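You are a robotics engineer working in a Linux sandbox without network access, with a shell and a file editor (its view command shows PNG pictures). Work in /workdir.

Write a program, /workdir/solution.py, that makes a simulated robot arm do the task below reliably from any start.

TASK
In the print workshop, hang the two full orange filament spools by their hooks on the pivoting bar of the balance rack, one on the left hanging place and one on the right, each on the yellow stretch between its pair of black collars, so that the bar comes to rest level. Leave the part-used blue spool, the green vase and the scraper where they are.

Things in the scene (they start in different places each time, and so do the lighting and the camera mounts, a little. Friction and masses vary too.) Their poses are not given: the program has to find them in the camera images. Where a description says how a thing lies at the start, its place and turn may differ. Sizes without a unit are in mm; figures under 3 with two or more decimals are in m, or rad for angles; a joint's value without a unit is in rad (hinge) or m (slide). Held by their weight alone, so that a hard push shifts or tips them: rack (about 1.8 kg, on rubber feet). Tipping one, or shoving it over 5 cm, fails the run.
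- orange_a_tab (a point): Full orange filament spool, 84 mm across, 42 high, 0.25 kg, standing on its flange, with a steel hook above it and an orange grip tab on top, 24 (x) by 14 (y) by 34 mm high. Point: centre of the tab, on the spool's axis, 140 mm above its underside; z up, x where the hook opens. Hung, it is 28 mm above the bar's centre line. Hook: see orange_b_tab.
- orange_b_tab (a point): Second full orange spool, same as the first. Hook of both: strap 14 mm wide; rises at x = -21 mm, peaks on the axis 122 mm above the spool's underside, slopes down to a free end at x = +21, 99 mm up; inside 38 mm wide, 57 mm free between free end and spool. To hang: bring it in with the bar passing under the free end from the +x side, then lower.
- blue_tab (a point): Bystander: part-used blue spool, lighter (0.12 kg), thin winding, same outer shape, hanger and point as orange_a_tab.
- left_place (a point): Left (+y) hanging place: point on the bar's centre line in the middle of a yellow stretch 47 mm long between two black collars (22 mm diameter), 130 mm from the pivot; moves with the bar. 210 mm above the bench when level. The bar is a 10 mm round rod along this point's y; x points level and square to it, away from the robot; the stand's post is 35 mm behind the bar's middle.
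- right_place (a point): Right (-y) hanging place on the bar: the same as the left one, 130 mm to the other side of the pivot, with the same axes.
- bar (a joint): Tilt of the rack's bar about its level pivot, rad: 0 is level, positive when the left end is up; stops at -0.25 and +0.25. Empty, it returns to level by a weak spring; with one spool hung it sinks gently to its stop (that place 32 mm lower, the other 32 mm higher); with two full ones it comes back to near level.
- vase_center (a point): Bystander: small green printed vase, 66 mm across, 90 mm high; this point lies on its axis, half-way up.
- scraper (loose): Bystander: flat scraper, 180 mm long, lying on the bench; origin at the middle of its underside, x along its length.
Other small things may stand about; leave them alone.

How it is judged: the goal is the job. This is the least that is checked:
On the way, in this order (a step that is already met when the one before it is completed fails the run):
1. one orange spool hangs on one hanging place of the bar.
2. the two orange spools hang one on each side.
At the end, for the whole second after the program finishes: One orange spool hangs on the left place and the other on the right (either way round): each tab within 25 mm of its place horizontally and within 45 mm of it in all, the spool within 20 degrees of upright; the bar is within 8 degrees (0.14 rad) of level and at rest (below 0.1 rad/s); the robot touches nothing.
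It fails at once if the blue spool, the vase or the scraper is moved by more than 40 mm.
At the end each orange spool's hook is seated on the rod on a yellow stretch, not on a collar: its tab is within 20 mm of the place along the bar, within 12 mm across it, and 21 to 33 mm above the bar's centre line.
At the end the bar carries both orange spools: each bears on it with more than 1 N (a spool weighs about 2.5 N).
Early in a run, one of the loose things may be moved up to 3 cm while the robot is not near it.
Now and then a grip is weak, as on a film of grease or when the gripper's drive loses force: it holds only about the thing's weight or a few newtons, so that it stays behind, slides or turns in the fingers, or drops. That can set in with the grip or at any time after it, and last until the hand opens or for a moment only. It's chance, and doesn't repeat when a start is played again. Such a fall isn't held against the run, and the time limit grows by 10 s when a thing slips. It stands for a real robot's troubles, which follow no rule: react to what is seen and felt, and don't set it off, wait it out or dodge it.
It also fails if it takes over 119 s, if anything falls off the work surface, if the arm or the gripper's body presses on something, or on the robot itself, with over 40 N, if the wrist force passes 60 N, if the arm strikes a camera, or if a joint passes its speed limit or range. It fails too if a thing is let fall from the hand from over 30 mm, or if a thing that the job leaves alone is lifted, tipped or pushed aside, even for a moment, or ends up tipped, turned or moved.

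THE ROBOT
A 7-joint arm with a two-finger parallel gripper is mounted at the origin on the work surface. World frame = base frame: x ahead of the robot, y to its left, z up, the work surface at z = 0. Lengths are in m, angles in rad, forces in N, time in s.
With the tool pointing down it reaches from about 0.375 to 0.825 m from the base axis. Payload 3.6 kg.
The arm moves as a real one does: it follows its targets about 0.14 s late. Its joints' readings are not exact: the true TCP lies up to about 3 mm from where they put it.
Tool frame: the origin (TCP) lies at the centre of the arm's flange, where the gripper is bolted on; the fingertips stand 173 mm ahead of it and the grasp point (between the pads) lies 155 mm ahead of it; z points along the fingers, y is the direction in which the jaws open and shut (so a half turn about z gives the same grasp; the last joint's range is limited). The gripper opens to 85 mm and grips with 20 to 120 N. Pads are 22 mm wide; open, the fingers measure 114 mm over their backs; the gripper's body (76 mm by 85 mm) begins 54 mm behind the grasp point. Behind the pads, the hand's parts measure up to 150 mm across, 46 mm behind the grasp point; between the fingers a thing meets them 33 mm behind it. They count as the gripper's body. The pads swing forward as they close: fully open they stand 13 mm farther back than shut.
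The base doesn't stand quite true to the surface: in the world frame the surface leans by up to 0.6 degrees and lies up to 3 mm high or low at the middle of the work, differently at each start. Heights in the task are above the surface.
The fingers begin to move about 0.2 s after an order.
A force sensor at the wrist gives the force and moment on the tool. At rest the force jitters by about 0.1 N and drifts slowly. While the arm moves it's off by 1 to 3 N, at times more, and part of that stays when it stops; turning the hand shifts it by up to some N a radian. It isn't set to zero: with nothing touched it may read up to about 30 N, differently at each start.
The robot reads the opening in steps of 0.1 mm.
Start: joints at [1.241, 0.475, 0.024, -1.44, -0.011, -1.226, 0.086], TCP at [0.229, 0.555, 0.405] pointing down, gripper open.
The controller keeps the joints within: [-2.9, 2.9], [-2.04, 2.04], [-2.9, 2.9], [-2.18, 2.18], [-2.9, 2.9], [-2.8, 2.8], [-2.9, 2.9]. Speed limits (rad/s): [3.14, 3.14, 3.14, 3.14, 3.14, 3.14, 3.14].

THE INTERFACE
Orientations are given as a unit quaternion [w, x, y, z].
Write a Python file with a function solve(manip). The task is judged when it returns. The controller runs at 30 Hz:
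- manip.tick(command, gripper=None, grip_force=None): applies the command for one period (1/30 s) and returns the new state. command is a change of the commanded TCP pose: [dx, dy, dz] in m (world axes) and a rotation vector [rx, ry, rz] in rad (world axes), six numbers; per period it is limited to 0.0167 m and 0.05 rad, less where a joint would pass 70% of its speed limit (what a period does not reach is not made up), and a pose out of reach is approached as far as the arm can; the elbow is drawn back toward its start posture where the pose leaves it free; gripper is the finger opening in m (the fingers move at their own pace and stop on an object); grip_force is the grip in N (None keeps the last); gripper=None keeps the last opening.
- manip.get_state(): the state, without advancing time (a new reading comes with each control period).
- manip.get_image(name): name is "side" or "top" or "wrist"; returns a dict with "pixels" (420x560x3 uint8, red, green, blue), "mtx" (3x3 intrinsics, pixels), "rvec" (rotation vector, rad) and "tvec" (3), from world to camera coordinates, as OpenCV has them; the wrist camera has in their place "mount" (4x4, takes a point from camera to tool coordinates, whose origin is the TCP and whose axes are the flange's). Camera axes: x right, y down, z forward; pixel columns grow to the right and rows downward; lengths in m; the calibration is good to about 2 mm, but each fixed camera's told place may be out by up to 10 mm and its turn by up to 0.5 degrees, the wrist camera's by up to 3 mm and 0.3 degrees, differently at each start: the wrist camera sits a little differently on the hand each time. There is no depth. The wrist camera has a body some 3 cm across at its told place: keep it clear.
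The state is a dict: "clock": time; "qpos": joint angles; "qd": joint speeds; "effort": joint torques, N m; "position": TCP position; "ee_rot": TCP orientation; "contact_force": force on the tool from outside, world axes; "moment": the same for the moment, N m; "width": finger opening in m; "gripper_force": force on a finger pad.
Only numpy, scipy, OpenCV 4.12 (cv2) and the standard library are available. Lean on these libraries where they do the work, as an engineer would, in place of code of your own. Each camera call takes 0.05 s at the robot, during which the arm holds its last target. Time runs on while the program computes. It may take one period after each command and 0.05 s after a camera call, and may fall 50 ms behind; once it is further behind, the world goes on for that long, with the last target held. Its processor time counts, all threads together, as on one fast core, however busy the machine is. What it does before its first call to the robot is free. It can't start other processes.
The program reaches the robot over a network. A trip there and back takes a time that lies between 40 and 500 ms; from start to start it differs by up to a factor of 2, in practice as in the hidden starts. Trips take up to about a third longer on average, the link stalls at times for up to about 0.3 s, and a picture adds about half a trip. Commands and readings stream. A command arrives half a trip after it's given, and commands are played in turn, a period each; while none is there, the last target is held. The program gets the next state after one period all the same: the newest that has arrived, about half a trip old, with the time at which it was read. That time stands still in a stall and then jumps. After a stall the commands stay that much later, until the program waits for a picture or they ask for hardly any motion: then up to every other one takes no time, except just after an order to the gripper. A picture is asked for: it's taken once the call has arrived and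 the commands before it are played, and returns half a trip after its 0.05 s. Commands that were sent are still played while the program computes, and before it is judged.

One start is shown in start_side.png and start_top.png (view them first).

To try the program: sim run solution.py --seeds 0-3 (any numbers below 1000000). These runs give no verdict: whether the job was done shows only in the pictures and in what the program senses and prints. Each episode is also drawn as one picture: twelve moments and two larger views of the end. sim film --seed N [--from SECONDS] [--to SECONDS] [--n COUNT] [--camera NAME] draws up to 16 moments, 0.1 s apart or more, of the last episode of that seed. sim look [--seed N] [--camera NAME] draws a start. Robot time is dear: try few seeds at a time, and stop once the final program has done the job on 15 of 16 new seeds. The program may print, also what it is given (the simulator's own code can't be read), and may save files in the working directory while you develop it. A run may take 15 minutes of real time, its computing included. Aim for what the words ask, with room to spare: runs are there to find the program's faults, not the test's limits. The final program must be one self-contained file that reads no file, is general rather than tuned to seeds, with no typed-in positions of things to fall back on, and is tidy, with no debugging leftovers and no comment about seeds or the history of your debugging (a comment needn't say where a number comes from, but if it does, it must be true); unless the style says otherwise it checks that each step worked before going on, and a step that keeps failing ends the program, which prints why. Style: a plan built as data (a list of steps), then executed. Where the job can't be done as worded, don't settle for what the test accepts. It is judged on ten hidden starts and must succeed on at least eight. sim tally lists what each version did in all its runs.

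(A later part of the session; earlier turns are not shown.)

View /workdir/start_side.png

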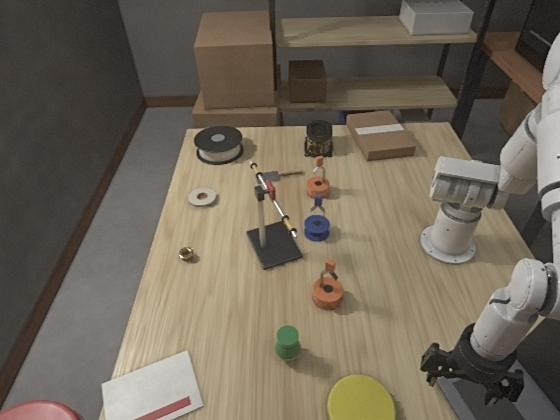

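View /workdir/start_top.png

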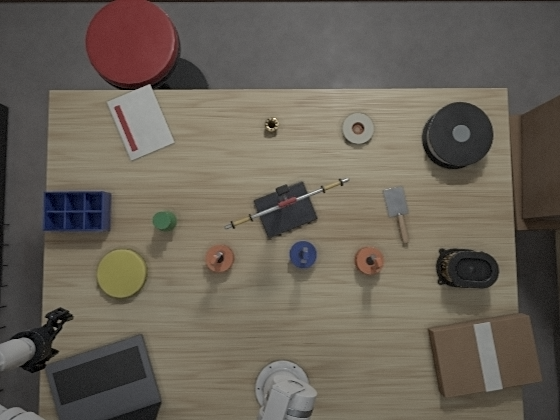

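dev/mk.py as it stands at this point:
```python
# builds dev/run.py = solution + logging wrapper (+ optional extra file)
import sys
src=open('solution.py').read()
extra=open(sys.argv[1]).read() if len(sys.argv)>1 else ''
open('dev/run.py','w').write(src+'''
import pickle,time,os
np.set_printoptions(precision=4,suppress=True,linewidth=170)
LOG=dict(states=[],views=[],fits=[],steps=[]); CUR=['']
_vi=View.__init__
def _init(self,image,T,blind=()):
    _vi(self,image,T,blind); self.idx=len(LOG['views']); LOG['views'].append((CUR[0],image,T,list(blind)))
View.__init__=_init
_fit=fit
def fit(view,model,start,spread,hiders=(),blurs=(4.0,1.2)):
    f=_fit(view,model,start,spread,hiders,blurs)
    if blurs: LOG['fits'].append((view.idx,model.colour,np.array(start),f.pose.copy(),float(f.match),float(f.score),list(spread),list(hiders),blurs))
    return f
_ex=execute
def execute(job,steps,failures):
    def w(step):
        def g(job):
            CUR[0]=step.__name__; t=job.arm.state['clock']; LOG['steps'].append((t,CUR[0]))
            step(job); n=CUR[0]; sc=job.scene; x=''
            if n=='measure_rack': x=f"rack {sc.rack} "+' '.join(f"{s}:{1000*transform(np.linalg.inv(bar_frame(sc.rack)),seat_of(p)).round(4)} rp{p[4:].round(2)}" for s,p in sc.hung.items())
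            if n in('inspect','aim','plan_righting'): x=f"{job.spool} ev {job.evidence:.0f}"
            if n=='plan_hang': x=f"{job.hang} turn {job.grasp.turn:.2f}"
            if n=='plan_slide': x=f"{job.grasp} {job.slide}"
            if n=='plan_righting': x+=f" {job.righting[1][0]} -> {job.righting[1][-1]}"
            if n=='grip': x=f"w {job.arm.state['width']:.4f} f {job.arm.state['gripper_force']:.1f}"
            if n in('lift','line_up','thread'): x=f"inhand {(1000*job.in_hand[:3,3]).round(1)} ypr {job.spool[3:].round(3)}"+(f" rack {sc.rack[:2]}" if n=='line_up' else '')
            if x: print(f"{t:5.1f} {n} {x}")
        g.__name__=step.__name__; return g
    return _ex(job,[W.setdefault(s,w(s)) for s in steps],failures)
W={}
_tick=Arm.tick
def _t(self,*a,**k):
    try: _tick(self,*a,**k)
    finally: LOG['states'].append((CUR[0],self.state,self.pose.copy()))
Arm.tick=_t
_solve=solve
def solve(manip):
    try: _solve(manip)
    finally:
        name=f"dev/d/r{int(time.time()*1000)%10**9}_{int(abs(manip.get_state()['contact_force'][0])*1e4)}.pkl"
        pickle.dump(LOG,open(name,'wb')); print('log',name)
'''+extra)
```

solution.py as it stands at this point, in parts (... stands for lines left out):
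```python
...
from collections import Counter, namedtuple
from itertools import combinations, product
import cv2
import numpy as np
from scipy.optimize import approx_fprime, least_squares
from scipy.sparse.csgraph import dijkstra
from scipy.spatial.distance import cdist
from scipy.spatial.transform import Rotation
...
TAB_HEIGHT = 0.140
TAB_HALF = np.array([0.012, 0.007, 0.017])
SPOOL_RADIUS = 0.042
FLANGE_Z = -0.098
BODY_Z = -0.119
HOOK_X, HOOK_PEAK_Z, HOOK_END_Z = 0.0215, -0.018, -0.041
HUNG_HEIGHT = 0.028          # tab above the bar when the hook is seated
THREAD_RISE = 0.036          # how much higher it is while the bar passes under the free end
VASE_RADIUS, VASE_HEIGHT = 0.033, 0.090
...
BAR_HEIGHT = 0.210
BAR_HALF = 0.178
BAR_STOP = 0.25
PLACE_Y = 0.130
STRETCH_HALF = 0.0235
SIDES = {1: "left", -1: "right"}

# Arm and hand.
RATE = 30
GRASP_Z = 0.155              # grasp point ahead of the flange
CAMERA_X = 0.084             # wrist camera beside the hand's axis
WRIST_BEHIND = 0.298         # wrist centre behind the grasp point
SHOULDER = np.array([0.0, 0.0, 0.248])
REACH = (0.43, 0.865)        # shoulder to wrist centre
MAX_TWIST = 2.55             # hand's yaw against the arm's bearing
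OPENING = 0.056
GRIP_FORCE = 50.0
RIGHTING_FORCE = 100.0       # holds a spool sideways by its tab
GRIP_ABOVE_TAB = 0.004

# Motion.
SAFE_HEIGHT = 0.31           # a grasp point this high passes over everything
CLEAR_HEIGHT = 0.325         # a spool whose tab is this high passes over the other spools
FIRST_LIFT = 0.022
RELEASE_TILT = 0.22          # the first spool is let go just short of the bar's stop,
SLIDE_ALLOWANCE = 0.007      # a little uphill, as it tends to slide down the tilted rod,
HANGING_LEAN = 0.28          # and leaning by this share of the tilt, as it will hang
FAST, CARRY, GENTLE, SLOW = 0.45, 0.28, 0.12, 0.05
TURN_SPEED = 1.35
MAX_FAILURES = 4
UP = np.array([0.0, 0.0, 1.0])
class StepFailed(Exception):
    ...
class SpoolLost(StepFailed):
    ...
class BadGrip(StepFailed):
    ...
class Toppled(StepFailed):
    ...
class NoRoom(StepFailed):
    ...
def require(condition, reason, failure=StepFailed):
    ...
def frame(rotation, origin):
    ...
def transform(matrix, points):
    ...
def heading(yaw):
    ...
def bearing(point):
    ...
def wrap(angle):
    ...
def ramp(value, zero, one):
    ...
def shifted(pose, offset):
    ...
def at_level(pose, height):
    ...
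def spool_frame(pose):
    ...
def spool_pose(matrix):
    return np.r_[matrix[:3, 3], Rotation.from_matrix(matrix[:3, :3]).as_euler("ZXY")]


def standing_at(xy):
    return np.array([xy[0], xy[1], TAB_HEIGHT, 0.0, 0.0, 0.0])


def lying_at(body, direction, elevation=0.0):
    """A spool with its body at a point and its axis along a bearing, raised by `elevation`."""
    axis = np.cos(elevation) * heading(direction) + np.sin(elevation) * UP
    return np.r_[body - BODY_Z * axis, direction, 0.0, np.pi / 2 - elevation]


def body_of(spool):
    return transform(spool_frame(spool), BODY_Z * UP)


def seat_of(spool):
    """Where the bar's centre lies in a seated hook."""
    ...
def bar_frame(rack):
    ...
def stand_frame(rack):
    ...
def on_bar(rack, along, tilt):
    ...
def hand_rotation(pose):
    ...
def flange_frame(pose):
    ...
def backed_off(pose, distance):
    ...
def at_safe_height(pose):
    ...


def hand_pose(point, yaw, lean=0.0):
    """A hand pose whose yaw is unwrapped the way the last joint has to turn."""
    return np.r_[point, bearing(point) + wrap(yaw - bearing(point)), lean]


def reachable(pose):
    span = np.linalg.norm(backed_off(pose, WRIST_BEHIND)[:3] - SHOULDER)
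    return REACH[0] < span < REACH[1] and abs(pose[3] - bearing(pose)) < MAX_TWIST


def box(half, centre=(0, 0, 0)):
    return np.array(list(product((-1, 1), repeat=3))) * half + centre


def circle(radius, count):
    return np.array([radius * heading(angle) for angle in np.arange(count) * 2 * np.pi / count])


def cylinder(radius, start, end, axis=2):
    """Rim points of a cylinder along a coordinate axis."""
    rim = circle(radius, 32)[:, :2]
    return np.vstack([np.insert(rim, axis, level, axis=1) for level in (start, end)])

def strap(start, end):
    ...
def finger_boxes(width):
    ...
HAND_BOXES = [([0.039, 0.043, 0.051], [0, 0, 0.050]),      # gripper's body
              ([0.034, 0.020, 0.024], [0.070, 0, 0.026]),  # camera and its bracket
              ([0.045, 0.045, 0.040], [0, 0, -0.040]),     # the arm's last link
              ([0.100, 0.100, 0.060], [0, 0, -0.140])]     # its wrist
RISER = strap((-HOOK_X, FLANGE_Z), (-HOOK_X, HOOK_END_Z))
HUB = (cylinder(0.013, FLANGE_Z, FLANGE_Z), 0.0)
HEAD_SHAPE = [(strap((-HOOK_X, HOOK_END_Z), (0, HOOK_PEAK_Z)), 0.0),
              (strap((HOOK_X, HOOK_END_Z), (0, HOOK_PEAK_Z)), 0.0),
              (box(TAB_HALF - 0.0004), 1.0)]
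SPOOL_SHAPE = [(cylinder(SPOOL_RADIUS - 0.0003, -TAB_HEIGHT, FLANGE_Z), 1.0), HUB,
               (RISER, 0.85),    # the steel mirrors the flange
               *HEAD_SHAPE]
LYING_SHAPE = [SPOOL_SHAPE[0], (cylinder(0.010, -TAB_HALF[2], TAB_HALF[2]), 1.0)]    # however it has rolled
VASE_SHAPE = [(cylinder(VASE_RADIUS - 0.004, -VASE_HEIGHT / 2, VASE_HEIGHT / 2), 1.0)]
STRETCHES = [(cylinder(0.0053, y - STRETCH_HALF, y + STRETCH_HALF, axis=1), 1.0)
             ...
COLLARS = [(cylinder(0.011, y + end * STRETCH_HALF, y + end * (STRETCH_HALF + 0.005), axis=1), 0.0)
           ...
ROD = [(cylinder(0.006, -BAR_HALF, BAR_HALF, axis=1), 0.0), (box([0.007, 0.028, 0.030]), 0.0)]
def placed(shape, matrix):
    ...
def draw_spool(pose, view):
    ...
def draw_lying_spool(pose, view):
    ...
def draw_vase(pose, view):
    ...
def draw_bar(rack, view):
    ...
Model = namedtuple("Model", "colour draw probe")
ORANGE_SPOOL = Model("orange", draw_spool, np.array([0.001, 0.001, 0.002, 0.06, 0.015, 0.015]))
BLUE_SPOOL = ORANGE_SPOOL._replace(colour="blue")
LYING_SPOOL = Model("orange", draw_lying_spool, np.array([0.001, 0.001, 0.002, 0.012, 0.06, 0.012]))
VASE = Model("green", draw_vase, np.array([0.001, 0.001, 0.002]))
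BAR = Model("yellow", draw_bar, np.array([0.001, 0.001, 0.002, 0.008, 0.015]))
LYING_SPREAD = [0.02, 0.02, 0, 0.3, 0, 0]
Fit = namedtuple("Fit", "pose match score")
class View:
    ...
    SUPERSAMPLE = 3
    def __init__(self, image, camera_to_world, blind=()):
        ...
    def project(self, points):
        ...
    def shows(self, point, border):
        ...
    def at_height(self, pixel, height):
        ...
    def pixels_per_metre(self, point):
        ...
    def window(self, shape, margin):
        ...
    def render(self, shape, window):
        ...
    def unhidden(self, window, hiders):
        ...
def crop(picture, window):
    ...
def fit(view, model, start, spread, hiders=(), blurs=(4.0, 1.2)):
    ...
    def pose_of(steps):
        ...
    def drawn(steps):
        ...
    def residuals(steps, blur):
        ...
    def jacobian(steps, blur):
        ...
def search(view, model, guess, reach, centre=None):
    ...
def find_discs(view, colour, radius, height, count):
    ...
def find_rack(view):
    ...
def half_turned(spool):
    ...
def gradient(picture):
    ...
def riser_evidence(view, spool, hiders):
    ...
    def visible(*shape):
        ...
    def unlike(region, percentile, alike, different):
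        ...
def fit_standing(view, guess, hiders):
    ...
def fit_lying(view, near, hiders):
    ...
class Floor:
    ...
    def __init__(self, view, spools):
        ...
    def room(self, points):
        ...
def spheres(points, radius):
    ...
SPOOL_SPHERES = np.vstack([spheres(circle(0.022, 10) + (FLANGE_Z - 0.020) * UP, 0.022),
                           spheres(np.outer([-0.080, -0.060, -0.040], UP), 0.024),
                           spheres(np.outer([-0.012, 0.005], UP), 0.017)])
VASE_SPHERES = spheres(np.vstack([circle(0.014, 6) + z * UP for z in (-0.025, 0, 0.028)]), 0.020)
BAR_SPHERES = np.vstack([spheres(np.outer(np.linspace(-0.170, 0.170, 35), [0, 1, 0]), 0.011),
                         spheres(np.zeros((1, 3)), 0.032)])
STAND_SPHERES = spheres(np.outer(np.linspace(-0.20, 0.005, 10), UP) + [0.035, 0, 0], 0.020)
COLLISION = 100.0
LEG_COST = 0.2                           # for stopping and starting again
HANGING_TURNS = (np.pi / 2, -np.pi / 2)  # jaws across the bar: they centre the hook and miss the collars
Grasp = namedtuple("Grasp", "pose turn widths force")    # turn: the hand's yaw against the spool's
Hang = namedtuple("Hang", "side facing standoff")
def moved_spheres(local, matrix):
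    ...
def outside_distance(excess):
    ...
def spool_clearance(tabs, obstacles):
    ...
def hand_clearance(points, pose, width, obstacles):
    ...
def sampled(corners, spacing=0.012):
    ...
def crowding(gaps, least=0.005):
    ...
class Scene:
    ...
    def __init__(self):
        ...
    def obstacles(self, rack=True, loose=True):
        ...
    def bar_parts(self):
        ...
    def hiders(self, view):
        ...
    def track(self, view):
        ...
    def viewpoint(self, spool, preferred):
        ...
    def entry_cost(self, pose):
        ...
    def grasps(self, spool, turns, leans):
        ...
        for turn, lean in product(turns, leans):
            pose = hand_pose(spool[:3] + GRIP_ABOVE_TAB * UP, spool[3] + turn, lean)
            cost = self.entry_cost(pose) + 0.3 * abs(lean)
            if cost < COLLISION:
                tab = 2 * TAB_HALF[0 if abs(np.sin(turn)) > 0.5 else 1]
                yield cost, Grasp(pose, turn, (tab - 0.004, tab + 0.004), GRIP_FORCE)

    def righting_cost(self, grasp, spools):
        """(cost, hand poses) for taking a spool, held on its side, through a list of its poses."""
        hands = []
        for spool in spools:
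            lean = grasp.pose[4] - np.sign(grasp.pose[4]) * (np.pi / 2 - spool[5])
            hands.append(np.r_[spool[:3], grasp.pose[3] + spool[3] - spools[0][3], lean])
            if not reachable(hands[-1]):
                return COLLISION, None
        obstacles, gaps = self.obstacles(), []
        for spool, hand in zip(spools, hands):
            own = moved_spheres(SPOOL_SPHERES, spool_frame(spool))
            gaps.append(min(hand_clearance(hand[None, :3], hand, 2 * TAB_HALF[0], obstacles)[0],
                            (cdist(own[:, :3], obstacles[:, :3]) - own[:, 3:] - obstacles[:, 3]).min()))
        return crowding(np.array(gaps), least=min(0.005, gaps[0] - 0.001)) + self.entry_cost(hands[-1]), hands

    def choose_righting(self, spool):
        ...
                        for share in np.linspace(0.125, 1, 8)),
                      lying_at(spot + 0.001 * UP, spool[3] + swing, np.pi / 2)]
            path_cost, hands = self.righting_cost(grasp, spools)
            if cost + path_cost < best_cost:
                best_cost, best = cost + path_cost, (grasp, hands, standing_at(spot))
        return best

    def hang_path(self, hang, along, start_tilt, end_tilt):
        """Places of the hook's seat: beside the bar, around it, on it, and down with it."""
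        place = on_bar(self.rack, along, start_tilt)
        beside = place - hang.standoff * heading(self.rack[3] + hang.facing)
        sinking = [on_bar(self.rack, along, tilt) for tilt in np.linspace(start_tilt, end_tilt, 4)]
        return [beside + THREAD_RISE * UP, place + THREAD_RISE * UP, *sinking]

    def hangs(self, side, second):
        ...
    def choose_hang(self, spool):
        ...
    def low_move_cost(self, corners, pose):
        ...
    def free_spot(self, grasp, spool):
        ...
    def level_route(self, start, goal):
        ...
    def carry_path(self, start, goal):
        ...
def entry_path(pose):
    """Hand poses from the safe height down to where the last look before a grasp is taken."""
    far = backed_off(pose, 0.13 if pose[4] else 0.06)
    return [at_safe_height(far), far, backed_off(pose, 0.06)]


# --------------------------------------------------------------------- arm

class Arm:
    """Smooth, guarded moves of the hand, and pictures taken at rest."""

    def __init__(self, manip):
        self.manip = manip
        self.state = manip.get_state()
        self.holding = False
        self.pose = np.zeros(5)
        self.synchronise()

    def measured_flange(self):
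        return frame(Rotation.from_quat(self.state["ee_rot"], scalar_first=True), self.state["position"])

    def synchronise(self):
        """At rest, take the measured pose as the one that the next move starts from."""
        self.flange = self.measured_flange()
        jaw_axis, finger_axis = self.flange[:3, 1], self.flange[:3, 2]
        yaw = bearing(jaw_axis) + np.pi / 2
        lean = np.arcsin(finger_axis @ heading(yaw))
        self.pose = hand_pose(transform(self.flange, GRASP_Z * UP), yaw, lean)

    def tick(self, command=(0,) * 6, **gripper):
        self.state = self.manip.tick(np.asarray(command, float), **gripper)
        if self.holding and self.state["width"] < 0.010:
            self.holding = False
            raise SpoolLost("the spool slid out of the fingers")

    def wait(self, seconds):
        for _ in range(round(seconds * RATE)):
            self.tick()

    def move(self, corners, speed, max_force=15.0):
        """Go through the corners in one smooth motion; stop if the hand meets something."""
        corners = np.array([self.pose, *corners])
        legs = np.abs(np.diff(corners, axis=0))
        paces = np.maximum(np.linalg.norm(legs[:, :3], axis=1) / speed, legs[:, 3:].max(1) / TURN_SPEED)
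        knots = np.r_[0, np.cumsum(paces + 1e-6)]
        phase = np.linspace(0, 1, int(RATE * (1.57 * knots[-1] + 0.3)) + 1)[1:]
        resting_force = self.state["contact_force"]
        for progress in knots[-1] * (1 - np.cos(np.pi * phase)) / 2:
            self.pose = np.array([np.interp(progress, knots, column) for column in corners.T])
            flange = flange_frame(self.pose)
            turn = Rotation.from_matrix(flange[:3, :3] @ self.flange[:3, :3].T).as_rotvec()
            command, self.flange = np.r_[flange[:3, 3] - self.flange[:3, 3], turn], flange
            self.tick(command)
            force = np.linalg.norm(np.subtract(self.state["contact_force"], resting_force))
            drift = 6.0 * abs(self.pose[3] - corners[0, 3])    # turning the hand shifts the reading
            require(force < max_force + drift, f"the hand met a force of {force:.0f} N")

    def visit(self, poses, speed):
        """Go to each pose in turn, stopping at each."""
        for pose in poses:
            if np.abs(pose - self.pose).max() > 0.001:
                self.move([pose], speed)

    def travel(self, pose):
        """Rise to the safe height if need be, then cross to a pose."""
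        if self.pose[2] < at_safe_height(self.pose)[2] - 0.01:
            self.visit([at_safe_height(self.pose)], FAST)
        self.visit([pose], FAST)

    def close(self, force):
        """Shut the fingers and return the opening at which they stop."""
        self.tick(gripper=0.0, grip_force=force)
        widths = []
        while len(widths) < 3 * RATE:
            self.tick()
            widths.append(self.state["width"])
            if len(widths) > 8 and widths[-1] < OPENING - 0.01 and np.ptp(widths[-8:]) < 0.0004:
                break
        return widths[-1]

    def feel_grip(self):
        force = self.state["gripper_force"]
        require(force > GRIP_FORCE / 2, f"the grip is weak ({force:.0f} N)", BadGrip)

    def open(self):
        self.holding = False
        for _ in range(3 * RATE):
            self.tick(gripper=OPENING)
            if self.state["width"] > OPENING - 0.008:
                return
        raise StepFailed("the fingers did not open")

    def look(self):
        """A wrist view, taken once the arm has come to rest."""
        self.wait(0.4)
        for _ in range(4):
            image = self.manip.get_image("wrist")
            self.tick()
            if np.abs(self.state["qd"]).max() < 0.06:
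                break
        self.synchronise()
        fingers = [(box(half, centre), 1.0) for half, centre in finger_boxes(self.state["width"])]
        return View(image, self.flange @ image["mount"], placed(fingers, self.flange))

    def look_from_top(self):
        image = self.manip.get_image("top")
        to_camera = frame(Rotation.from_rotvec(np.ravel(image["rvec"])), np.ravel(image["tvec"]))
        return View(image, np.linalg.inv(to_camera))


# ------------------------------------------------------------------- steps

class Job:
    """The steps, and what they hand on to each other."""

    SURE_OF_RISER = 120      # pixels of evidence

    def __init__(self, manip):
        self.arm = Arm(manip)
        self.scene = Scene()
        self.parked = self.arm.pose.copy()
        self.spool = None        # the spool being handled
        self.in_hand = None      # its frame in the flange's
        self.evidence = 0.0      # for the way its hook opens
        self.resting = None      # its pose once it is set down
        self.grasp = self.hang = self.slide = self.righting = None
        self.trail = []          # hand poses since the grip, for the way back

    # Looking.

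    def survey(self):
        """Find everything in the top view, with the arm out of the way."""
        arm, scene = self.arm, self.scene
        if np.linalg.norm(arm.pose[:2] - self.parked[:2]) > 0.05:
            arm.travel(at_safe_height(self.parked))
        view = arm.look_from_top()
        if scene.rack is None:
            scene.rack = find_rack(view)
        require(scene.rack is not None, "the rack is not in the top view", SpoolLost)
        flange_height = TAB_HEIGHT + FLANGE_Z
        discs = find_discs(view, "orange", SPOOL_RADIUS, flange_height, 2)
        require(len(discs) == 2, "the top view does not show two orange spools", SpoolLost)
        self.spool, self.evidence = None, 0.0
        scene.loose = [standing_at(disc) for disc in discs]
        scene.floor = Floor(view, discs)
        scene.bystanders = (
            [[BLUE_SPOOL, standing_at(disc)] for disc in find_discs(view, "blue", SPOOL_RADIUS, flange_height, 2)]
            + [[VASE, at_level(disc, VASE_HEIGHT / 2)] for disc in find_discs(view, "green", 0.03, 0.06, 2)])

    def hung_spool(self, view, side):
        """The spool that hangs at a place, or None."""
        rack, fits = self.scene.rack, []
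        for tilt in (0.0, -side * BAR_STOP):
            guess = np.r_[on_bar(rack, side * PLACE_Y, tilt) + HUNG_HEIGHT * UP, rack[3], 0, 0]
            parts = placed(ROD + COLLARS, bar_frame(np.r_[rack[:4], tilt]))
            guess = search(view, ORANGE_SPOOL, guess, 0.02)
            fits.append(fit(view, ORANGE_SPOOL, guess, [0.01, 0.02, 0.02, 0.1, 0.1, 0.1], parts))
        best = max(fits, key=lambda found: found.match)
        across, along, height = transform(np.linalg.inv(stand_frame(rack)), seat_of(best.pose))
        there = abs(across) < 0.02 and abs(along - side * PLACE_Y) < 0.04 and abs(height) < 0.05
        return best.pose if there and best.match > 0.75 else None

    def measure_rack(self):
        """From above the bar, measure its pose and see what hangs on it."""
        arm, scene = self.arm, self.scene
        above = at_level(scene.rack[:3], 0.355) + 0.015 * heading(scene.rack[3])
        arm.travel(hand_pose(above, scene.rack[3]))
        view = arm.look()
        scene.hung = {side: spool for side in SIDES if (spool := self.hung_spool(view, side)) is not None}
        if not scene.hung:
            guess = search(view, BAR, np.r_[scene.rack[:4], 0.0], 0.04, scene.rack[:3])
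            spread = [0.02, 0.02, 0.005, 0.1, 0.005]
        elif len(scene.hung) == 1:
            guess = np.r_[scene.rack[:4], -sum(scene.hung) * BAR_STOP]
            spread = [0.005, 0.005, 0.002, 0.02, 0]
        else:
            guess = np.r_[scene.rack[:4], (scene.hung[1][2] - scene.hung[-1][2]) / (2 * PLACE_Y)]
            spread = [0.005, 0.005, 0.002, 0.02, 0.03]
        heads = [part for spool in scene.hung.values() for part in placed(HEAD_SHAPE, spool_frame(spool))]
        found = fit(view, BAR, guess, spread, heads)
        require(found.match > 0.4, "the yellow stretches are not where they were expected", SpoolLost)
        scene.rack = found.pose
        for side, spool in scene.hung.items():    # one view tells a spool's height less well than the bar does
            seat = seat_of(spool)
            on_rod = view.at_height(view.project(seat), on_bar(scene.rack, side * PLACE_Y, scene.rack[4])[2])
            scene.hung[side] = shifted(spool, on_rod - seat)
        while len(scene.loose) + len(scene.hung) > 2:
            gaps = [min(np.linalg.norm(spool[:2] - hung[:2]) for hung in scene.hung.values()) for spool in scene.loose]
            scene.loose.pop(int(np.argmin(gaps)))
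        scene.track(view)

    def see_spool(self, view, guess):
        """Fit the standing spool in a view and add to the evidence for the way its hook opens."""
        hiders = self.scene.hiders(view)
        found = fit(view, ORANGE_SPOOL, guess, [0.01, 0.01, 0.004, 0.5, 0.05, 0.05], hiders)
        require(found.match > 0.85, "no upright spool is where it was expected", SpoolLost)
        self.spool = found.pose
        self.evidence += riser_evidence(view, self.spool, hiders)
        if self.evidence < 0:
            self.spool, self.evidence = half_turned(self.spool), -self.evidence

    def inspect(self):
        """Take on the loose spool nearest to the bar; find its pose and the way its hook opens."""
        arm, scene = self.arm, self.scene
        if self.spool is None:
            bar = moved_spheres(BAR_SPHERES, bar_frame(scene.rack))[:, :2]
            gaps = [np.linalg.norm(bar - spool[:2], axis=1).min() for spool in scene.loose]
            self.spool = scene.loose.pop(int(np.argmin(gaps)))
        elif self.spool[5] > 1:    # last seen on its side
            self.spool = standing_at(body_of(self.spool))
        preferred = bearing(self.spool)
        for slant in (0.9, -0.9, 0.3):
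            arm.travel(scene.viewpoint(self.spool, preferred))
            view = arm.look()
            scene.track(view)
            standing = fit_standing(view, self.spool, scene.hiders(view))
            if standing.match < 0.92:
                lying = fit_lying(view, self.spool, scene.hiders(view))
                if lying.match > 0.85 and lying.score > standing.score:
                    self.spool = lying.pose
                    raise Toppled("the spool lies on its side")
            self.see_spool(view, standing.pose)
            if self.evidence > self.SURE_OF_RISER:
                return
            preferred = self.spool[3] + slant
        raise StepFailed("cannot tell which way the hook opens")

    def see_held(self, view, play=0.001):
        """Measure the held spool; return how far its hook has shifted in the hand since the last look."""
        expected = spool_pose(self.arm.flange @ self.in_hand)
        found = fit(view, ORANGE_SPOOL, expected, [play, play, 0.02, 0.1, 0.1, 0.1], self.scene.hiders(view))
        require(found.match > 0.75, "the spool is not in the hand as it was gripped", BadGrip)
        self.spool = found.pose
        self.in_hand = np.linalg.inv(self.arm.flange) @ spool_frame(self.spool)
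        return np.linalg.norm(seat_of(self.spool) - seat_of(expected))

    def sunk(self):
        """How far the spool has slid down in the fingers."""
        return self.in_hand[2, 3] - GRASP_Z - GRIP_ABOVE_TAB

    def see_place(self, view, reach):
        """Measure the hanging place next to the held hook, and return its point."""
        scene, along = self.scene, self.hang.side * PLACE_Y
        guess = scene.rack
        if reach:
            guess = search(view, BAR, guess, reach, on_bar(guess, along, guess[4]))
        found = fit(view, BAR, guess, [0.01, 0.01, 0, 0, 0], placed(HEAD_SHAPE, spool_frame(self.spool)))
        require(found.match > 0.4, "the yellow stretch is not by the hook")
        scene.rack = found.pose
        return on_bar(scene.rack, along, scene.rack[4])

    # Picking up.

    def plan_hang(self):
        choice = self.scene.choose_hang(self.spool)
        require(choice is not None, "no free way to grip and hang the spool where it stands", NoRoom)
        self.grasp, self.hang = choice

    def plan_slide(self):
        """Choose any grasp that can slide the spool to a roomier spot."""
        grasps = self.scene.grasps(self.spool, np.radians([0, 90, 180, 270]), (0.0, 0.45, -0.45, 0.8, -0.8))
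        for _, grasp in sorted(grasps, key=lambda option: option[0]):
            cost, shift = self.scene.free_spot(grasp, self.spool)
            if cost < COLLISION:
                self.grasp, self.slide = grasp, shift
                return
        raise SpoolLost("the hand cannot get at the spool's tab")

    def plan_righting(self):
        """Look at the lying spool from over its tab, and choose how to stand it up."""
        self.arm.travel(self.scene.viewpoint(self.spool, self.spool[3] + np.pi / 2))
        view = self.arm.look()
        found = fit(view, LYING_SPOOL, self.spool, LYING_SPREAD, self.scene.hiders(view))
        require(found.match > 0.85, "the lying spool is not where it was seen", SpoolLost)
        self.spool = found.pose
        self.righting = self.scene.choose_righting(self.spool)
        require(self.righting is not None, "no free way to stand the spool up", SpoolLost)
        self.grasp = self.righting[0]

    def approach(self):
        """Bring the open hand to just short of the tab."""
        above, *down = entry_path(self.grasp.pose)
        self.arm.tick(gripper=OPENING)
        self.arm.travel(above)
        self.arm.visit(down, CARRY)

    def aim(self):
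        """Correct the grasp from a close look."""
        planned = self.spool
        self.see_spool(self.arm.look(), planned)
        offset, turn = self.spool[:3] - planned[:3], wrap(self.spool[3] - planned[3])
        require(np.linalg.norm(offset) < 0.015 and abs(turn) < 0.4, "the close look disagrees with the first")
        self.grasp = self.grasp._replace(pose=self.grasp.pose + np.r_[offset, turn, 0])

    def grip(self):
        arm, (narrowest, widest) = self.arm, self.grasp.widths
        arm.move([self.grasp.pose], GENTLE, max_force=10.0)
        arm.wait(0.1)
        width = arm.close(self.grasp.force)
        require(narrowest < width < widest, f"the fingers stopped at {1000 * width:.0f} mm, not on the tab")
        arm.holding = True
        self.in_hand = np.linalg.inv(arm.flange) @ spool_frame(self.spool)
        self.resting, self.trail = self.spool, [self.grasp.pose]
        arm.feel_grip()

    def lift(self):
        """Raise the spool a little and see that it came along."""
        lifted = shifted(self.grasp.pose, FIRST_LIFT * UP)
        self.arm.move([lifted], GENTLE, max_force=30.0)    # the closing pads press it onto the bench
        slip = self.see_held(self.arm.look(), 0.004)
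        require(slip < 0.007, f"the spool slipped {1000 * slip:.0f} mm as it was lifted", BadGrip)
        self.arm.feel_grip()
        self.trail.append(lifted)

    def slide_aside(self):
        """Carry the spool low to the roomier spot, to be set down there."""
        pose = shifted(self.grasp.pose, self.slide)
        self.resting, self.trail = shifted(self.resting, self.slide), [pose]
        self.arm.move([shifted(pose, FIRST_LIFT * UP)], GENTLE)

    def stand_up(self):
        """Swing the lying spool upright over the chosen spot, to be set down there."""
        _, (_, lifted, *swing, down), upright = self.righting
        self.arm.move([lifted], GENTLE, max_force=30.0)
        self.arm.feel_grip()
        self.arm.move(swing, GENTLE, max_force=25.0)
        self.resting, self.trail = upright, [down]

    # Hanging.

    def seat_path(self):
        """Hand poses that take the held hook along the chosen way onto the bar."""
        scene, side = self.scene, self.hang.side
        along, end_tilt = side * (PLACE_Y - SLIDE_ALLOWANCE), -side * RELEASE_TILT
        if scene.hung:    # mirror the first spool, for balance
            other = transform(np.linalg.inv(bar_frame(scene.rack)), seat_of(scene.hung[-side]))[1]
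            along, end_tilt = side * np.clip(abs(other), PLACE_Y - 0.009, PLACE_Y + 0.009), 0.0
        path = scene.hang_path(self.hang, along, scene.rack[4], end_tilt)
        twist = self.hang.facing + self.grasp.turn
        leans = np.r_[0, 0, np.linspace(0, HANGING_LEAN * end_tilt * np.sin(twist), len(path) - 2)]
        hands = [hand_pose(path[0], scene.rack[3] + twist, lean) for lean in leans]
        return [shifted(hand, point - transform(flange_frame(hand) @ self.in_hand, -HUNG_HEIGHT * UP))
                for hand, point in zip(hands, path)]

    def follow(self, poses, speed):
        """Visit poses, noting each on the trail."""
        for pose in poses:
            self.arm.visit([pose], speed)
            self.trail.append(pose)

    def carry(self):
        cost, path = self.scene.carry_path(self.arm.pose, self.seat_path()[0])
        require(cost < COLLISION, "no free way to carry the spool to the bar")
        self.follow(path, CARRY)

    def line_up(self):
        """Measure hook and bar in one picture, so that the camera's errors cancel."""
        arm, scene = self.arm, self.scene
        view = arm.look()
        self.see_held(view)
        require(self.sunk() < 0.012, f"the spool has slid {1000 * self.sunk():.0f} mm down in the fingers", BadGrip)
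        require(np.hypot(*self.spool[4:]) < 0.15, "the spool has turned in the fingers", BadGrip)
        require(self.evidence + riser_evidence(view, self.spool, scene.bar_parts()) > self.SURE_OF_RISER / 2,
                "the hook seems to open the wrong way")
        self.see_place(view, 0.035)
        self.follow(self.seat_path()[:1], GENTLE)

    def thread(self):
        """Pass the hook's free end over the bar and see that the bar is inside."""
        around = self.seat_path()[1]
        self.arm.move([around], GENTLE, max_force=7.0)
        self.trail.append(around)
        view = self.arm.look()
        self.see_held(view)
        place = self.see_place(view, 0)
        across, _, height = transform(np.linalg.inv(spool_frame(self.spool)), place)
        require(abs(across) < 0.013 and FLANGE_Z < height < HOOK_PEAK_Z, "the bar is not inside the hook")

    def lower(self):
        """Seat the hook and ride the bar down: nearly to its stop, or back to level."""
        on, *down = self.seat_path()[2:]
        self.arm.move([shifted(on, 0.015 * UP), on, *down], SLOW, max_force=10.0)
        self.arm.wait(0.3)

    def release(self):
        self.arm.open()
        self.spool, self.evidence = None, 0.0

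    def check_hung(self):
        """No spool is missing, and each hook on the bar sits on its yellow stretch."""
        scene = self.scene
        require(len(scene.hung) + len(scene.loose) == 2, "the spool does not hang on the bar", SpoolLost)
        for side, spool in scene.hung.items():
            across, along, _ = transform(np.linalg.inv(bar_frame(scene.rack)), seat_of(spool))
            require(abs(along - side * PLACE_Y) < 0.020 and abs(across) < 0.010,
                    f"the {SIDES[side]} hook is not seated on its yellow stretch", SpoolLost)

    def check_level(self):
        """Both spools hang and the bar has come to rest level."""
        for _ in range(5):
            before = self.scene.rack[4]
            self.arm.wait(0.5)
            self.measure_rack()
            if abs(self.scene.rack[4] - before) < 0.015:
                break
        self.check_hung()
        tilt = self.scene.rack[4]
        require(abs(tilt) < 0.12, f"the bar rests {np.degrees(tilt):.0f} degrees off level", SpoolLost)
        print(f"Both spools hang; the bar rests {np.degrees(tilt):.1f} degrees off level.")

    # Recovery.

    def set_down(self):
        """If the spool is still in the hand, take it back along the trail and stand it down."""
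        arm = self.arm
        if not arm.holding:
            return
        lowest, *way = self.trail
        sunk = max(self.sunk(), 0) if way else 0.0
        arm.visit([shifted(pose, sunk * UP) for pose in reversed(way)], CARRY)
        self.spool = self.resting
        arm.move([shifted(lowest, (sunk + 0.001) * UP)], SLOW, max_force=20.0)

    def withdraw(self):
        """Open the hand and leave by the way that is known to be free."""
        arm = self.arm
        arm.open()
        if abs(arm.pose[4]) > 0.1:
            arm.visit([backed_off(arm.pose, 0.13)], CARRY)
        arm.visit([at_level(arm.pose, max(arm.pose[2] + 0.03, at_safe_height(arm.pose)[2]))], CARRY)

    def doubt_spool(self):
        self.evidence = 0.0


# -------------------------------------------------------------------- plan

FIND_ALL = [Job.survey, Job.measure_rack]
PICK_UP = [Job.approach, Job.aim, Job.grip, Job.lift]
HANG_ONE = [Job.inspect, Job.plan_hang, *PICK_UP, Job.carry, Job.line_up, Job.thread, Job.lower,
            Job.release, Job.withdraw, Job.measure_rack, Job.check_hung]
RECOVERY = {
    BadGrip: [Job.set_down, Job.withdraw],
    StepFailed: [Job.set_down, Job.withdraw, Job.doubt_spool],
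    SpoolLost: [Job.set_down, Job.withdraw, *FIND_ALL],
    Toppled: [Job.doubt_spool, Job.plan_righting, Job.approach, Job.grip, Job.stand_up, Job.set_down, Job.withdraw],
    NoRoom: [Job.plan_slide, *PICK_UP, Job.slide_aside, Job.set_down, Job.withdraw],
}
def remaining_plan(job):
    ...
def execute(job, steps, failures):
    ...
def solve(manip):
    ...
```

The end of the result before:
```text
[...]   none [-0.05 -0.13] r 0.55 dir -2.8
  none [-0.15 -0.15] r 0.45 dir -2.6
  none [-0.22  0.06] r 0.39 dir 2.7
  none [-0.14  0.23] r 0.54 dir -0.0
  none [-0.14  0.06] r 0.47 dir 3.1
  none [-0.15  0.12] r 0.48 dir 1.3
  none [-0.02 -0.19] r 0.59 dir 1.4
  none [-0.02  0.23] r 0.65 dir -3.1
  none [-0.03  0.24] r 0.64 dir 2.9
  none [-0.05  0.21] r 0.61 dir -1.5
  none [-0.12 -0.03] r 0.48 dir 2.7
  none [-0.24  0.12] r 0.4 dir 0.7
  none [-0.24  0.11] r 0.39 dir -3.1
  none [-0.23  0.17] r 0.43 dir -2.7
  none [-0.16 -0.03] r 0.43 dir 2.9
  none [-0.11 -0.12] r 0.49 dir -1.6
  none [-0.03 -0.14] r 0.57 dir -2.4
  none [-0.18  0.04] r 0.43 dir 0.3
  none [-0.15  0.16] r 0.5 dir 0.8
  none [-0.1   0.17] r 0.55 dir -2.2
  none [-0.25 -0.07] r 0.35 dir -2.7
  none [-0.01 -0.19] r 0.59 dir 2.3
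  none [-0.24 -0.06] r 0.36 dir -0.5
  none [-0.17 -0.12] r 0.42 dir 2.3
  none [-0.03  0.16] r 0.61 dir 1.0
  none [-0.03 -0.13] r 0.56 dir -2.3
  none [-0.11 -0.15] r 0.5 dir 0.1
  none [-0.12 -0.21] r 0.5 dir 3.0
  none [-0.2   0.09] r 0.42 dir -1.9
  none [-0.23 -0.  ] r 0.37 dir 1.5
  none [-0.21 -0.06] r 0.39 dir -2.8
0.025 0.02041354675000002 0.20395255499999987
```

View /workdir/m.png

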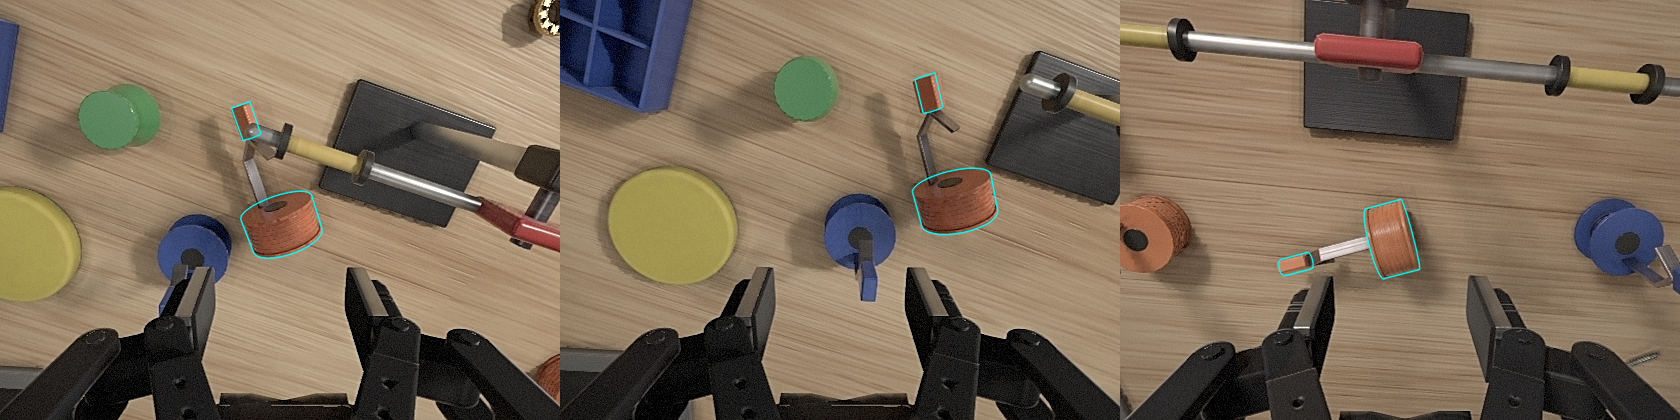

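```bash
cd /workdir; python3 - <<'E'
exec(open('dev/ed.py').read())
rep("MAX_TWIST = 2.55             # hand's yaw against the arm's bearing\n","MAX_TWIST = 2.6              # of the last joint\n")
rep("REACH = (0.43","UPPER_ARM, FOREARM = 0.489, 0.396\nREACH = (0.43")
rep("FIRST_LIFT =","SWING_HEIGHT = 0.42          # and this high over the rack as well\nFIRST_LIFT =")
between("def reachable(pose):","def box(",'''def reachable(pose):
    """Whether the arm, elbow up, gets there within its wrist joints' ranges and off their singularity."""
    wrist = backed_off(pose, WRIST_BEHIND)[:3] - SHOULDER
    span = np.linalg.norm(wrist)
    if not REACH[0] < span < REACH[1]:
        return False
    slope = np.arccos(wrist[2] / span) + np.arccos((FOREARM**2 + span**2 - UPPER_ARM**2) / (2 * FOREARM * span))
    forearm = Rotation.from_euler("ZY", [bearing(wrist), slope])
    roll, bend, twist = (forearm.inv() * hand_rotation(pose) * Rotation.from_euler("z", np.pi)).as_euler("ZYZ")
    return abs(roll) < 2.0 and bend > 0.2 and abs(twist) < MAX_TWIST


''')
between("def lying_at(","def body_of(",'''def lying_at(body, direction):
    """A spool on its side, with its body at a point and its tab along a bearing from there."""
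    return np.r_[body - BODY_Z * heading(direction), direction, 0.0, np.pi / 2]


''')
between("    def righting_cost(","    def hang_path(",'''    def lying_lifts(self, spool):
        """(cost, grasp, hand poses) for each way to take a lying spool by its tab and raise it clear."""
        obstacles, own = self.obstacles(), moved_spheres(SPOOL_SPHERES, spool_frame(spool))
        for lean, sign in product((0.8, 0.55, 0.3, 0.0), (1, -1)):    # leaning in from beyond the tab
            pose = hand_pose(spool[:3], spool[3] + np.pi * (sign > 0), sign * lean)
            entry_cost = self.entry_cost(pose) + 0.8 - lean
            if entry_cost >= COLLISION:
                continue
            grasp = Grasp(pose, np.pi * (sign > 0), (0.011, 0.030), RIGHTING_FORCE)
            lifted, options = shifted(pose, FIRST_LIFT * UP), []
            for shift in np.vstack([np.zeros(3), *(circle(radius, 8) for radius in (0.05, 0.10, 0.15))]):
                corners = [lifted, shifted(lifted, shift), at_level(shifted(lifted, shift), SWING_HEIGHT)]
                if all(map(reachable, corners)):
                    points = sampled(corners, 0.02)
                    gaps = [(cdist(own[:, :3] + point - pose[:3], obstacles[:, :3]) - own[:, 3:] - obstacles[:, 3]).min()
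                            for point in points]
                    gaps = np.minimum(gaps, hand_clearance(points, pose, 2 * TAB_HALF[0], obstacles))
                    cost = crowding(gaps, least=min(0.005, gaps[0] - 0.001)) + 3 * np.linalg.norm(shift)
                    options.append((entry_cost + cost, grasp, corners))
            yield min(options, key=lambda option: option[0], default=(COLLISION, None, None))

    def landing(self, high, lean):
        """Hand pose, with a given lean, that stands the raised spool on free bench, or None."""
        obstacles, options = self.obstacles(), []
        spots = transform(stand_frame(self.rack), list(product((-0.14, -0.20, -0.26), np.linspace(-0.3, 0.3, 9), (0,))))
        for spot in spots:
            tab = at_level(spot, TAB_HEIGHT + 0.001)
            if self.floor.room(tab) > 0.01 and reachable(hand_pose(tab, bearing(tab))):
                cost = crowding(spool_clearance(sampled([tab, at_level(tab, SWING_HEIGHT)]), obstacles))
                for yaw in np.radians(np.arange(0, 360, 30)):
                    pose = hand_pose(tab, yaw, lean)
                    options.append((cost + np.linalg.norm(tab[:2] - high[:2]) + 0.1 * abs(pose[3] - high[3]), pose))
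        best_cost, best = COLLISION, None
        for cost, pose in sorted(options, key=lambda option: option[0]):
            if cost > best_cost:
                break
            above = at_level(pose, SWING_HEIGHT)
            low_parts = sampled([pose, backed_off(pose, WRIST_BEHIND + 0.1)], 0.05)
            if not reachable(pose) or (self.floor.room(low_parts[low_parts[:, 2] < 0.22]) < 0).any():
                continue
            cost += self.entry_cost(pose) + crowding(hand_clearance(sampled([pose, above]), pose, OPENING, obstacles))
            if cost < best_cost and all(map(reachable, np.linspace(high, above, 10))):
                best_cost, best = cost, pose
        return best

    def choose_righting(self, spool):
        """(grasp, hand poses) that raise a lying spool, swing it upright and stand it down, or None."""
        for cost, grasp, corners in sorted(self.lying_lifts(spool), key=lambda option: option[0]):
            if cost < COLLISION:
                down = self.landing(corners[-1], grasp.pose[4] + np.cos(grasp.turn) * np.pi / 2)
                if down is not None:
                    return grasp, [*corners, at_level(down, SWING_HEIGHT), down]
        return None

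''')
rep("lean = np.arcsin(finger_axis @ heading(yaw))","lean = np.arctan2(finger_axis @ heading(yaw), -finger_axis[2])")
rep('''    def close(self''','''    def settle(self):
        """Come to rest, so that the next move makes up for whatever the last one fell short."""
        self.wait(0.4)
        for _ in range(2 * RATE):
            if self.at_rest():
                break
            self.tick()
        self.synchronise()

    def at_rest(self):
        return np.abs(self.state["qd"]).max() < 0.06

    def close(self''')
rep("""if np.abs(self.state["qd"]).max() < 0.06:""","if self.at_rest():")
rep("lying.match > 0.85","lying.match > 0.75"); rep('require(found.match > 0.85, "the lying','require(found.match > 0.75, "the lying')
rep("""        self.righting = self.scene.choose_righting(self.spool)
        require(self.righting is not None, "no free way to stand the spool up", SpoolLost)
        self.grasp = self.righting[0]
""","""        choice = self.scene.choose_righting(self.spool)
        require(choice is not None, "no free way to stand the spool up", SpoolLost)
        self.grasp, self.righting = choice
""")
between("    def stand_up(self):","    # Hanging.",'''    def settle(self):
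        self.arm.settle()

    def stand_up(self):
        """Raise the lying spool and swing it upright over the chosen spot, to be set down there."""
        arm = self.arm
        lifted, *swing, down = self.righting
        arm.move([lifted], GENTLE, max_force=30.0)
        arm.feel_grip()
        self.follow([*swing, shifted(down, 0.03 * UP)], CARRY)
        arm.settle()
        self.resting, self.trail = standing_at(down), [down]

''')
rep("Job.approach, Job.grip, Job.stand_up, Job.set_down, Job.withdraw],","Job.approach, Job.settle, Job.grip, Job.stand_up,\n              Job.set_down, Job.withdraw],")
rep("sunk = max(self.sunk(), 0) if way else 0.0","sunk = max(self.sunk(), 0)")
save()
m=open('dev/mk.py').read().replace("job.righting[1][0]","job.righting[0]").replace("job.righting[1][-1]","job.righting[-1]"); open('dev/mk.py','w').write(m)
E
python3 dev/t5.py;  python3 dev/t4.py | grep -E "gap0.0[01]|STUCK|NOP|slide"
```

```text
Fit(pose=array([0.515 , 0.2005, 0.14  , 0.4077, 0.    , 0.    ]), match=np.float32(0.68531185), score=np.float32(1633.0869))
Fit(pose=array([0.6122, 0.2806, 0.042 , 0.7014, 0.    , 1.5708]), match=np.float32(0.91813236), score=np.float32(3751.4893))
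0.16386462899999987
None 0.0028118630000000255
  none [-0.02  0.16] r 0.66 dir 3.1
  none [-0.04 -0.23] r 0.63 dir 1.4
  none [-0.18 -0.04] r 0.47 dir -3.0
  none [-0.03 -0.14] r 0.62 dir 0.7
  none [-0.17 -0.17] r 0.49 dir -0.4
  none [-0.22  0.06] r 0.43 dir 2.6
  none [-0.14  0.06] r 0.51 dir 3.0
  none [-0.02 -0.19] r 0.64 dir 1.4
  none [-0.05  0.21] r 0.65 dir -1.5
  none [-0.24  0.11] r 0.43 dir -3.1
  none [-0.16 -0.03] r 0.48 dir 2.9
  none [-0.18  0.04] r 0.47 dir 0.3
  none [-0.25 -0.07] r 0.4 dir -2.7
  none [-0.24 -0.06] r 0.41 dir -0.5
  none [-0.17 -0.12] r 0.47 dir 2.2
  none [-0.03  0.16] r 0.65 dir 1.0
  none [-0.11 -0.15] r 0.55 dir 0.1
  none [-0.2   0.09] r 0.46 dir -2.0
  none [-0.21 -0.06] r 0.44 dir -2.8
  none [-0.07 -0.21] r 0.59 dir -0.7
  none [-0.06  0.21] r 0.64 dir -2.4
  none [-0.23 -0.21] r 0.44 dir 2.2
  none [-0.23  0.04] r 0.43 dir -2.0
  none [-0.    0.14] r 0.67 dir -0.2
  none [-0.07  0.14] r 0.6 dir 1.8
  none [-0.16 -0.04] r 0.48 dir 0.2
0.35 0.07760494730000003 0.36856124499999954
Fit(pose=array([0.519 , 0.1968, 0.14  , 1.2193, 0.    , 0.    ]), match=np.float32(0.6642133), score=np.float32(1633.0542))
Fit(pose=array([0.6135, 0.2796, 0.042 , 0.6925, 0.    , 1.5708]), match=np.float32(0.9200565), score=np.float32(4440.824))
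0.16645630200000028
None 0.0025870129999994163
Fit(pose=array([0.4027, 0.051 , 0.14  , 1.5069, 0.    , 0.    ]), match=np.float32(0.5171387), score=np.float32(155.03223))
Fit(pose=array([0.3686, 0.1577, 0.042 , 1.9523, 0.    , 1.5708]), match=np.float32(0.8703229), score=np.float32(2571.8574))
0.1610200759999998
12 3 slide[-0.05  0.  ] lean-0.45 side-1 f0 so0.1 exit0.00 h0.278 via0 gap0.048 dyaw-2.7 | side1 f0 so0.1 exit0.00 h0.310 via0 gap0.055 dyaw-0.7 | 0.49
13 3 side-1 f0 so0.1 exit0.00 h0.278 via0 gap0.056 dyaw1.3 | side1 f0 so0.07 exit0.00 h0.329 via0 gap0.018 dyaw0.6 | 0.8
15 3 side-1 f0 so0.1 exit0.00 h0.278 via0 gap0.056 dyaw-0.8 | side1 f0 so0.07 exit0.00 h0.329 via0 gap0.011 dyaw-0.6 | 0.6
16 3 slide[0.043 0.025] lean0.0 side1 f3 so0.1 exit0.00 h0.278 via0 gap0.052 dyaw2.9 | side-1 f0 so0.1 exit0.00 h0.310 via0 gap0.047 dyaw1.2 | 1.04
18 3 side1 f0 so0.1 exit0.00 h0.278 via0 gap0.019 dyaw-1.2 | side-1 f0 so0.1 exit0.00 h0.310 via0 gap0.042 dyaw-1.0 | 1.83
27 3 slide[0.043 0.025] lean-0.45 side1 f3 so0.1 exit0.00 h0.278 via0 gap0.056 dyaw-1.2 | side-1 f0 so0.1 exit0.00 h0.310 via0 gap0.055 dyaw-0.4 | 0.47
Traceback (most recent call last):
  File "/workdir/dev/t5.py", line 11, in <module>
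    t=time.process_time(); r=sc.choose_righting(ly.pose); print(r and (r[1][0],r[1][-1],r[2][:2]),time.process_time()-t)
                                                                                        ~^^^
IndexError: tuple index out of range
```

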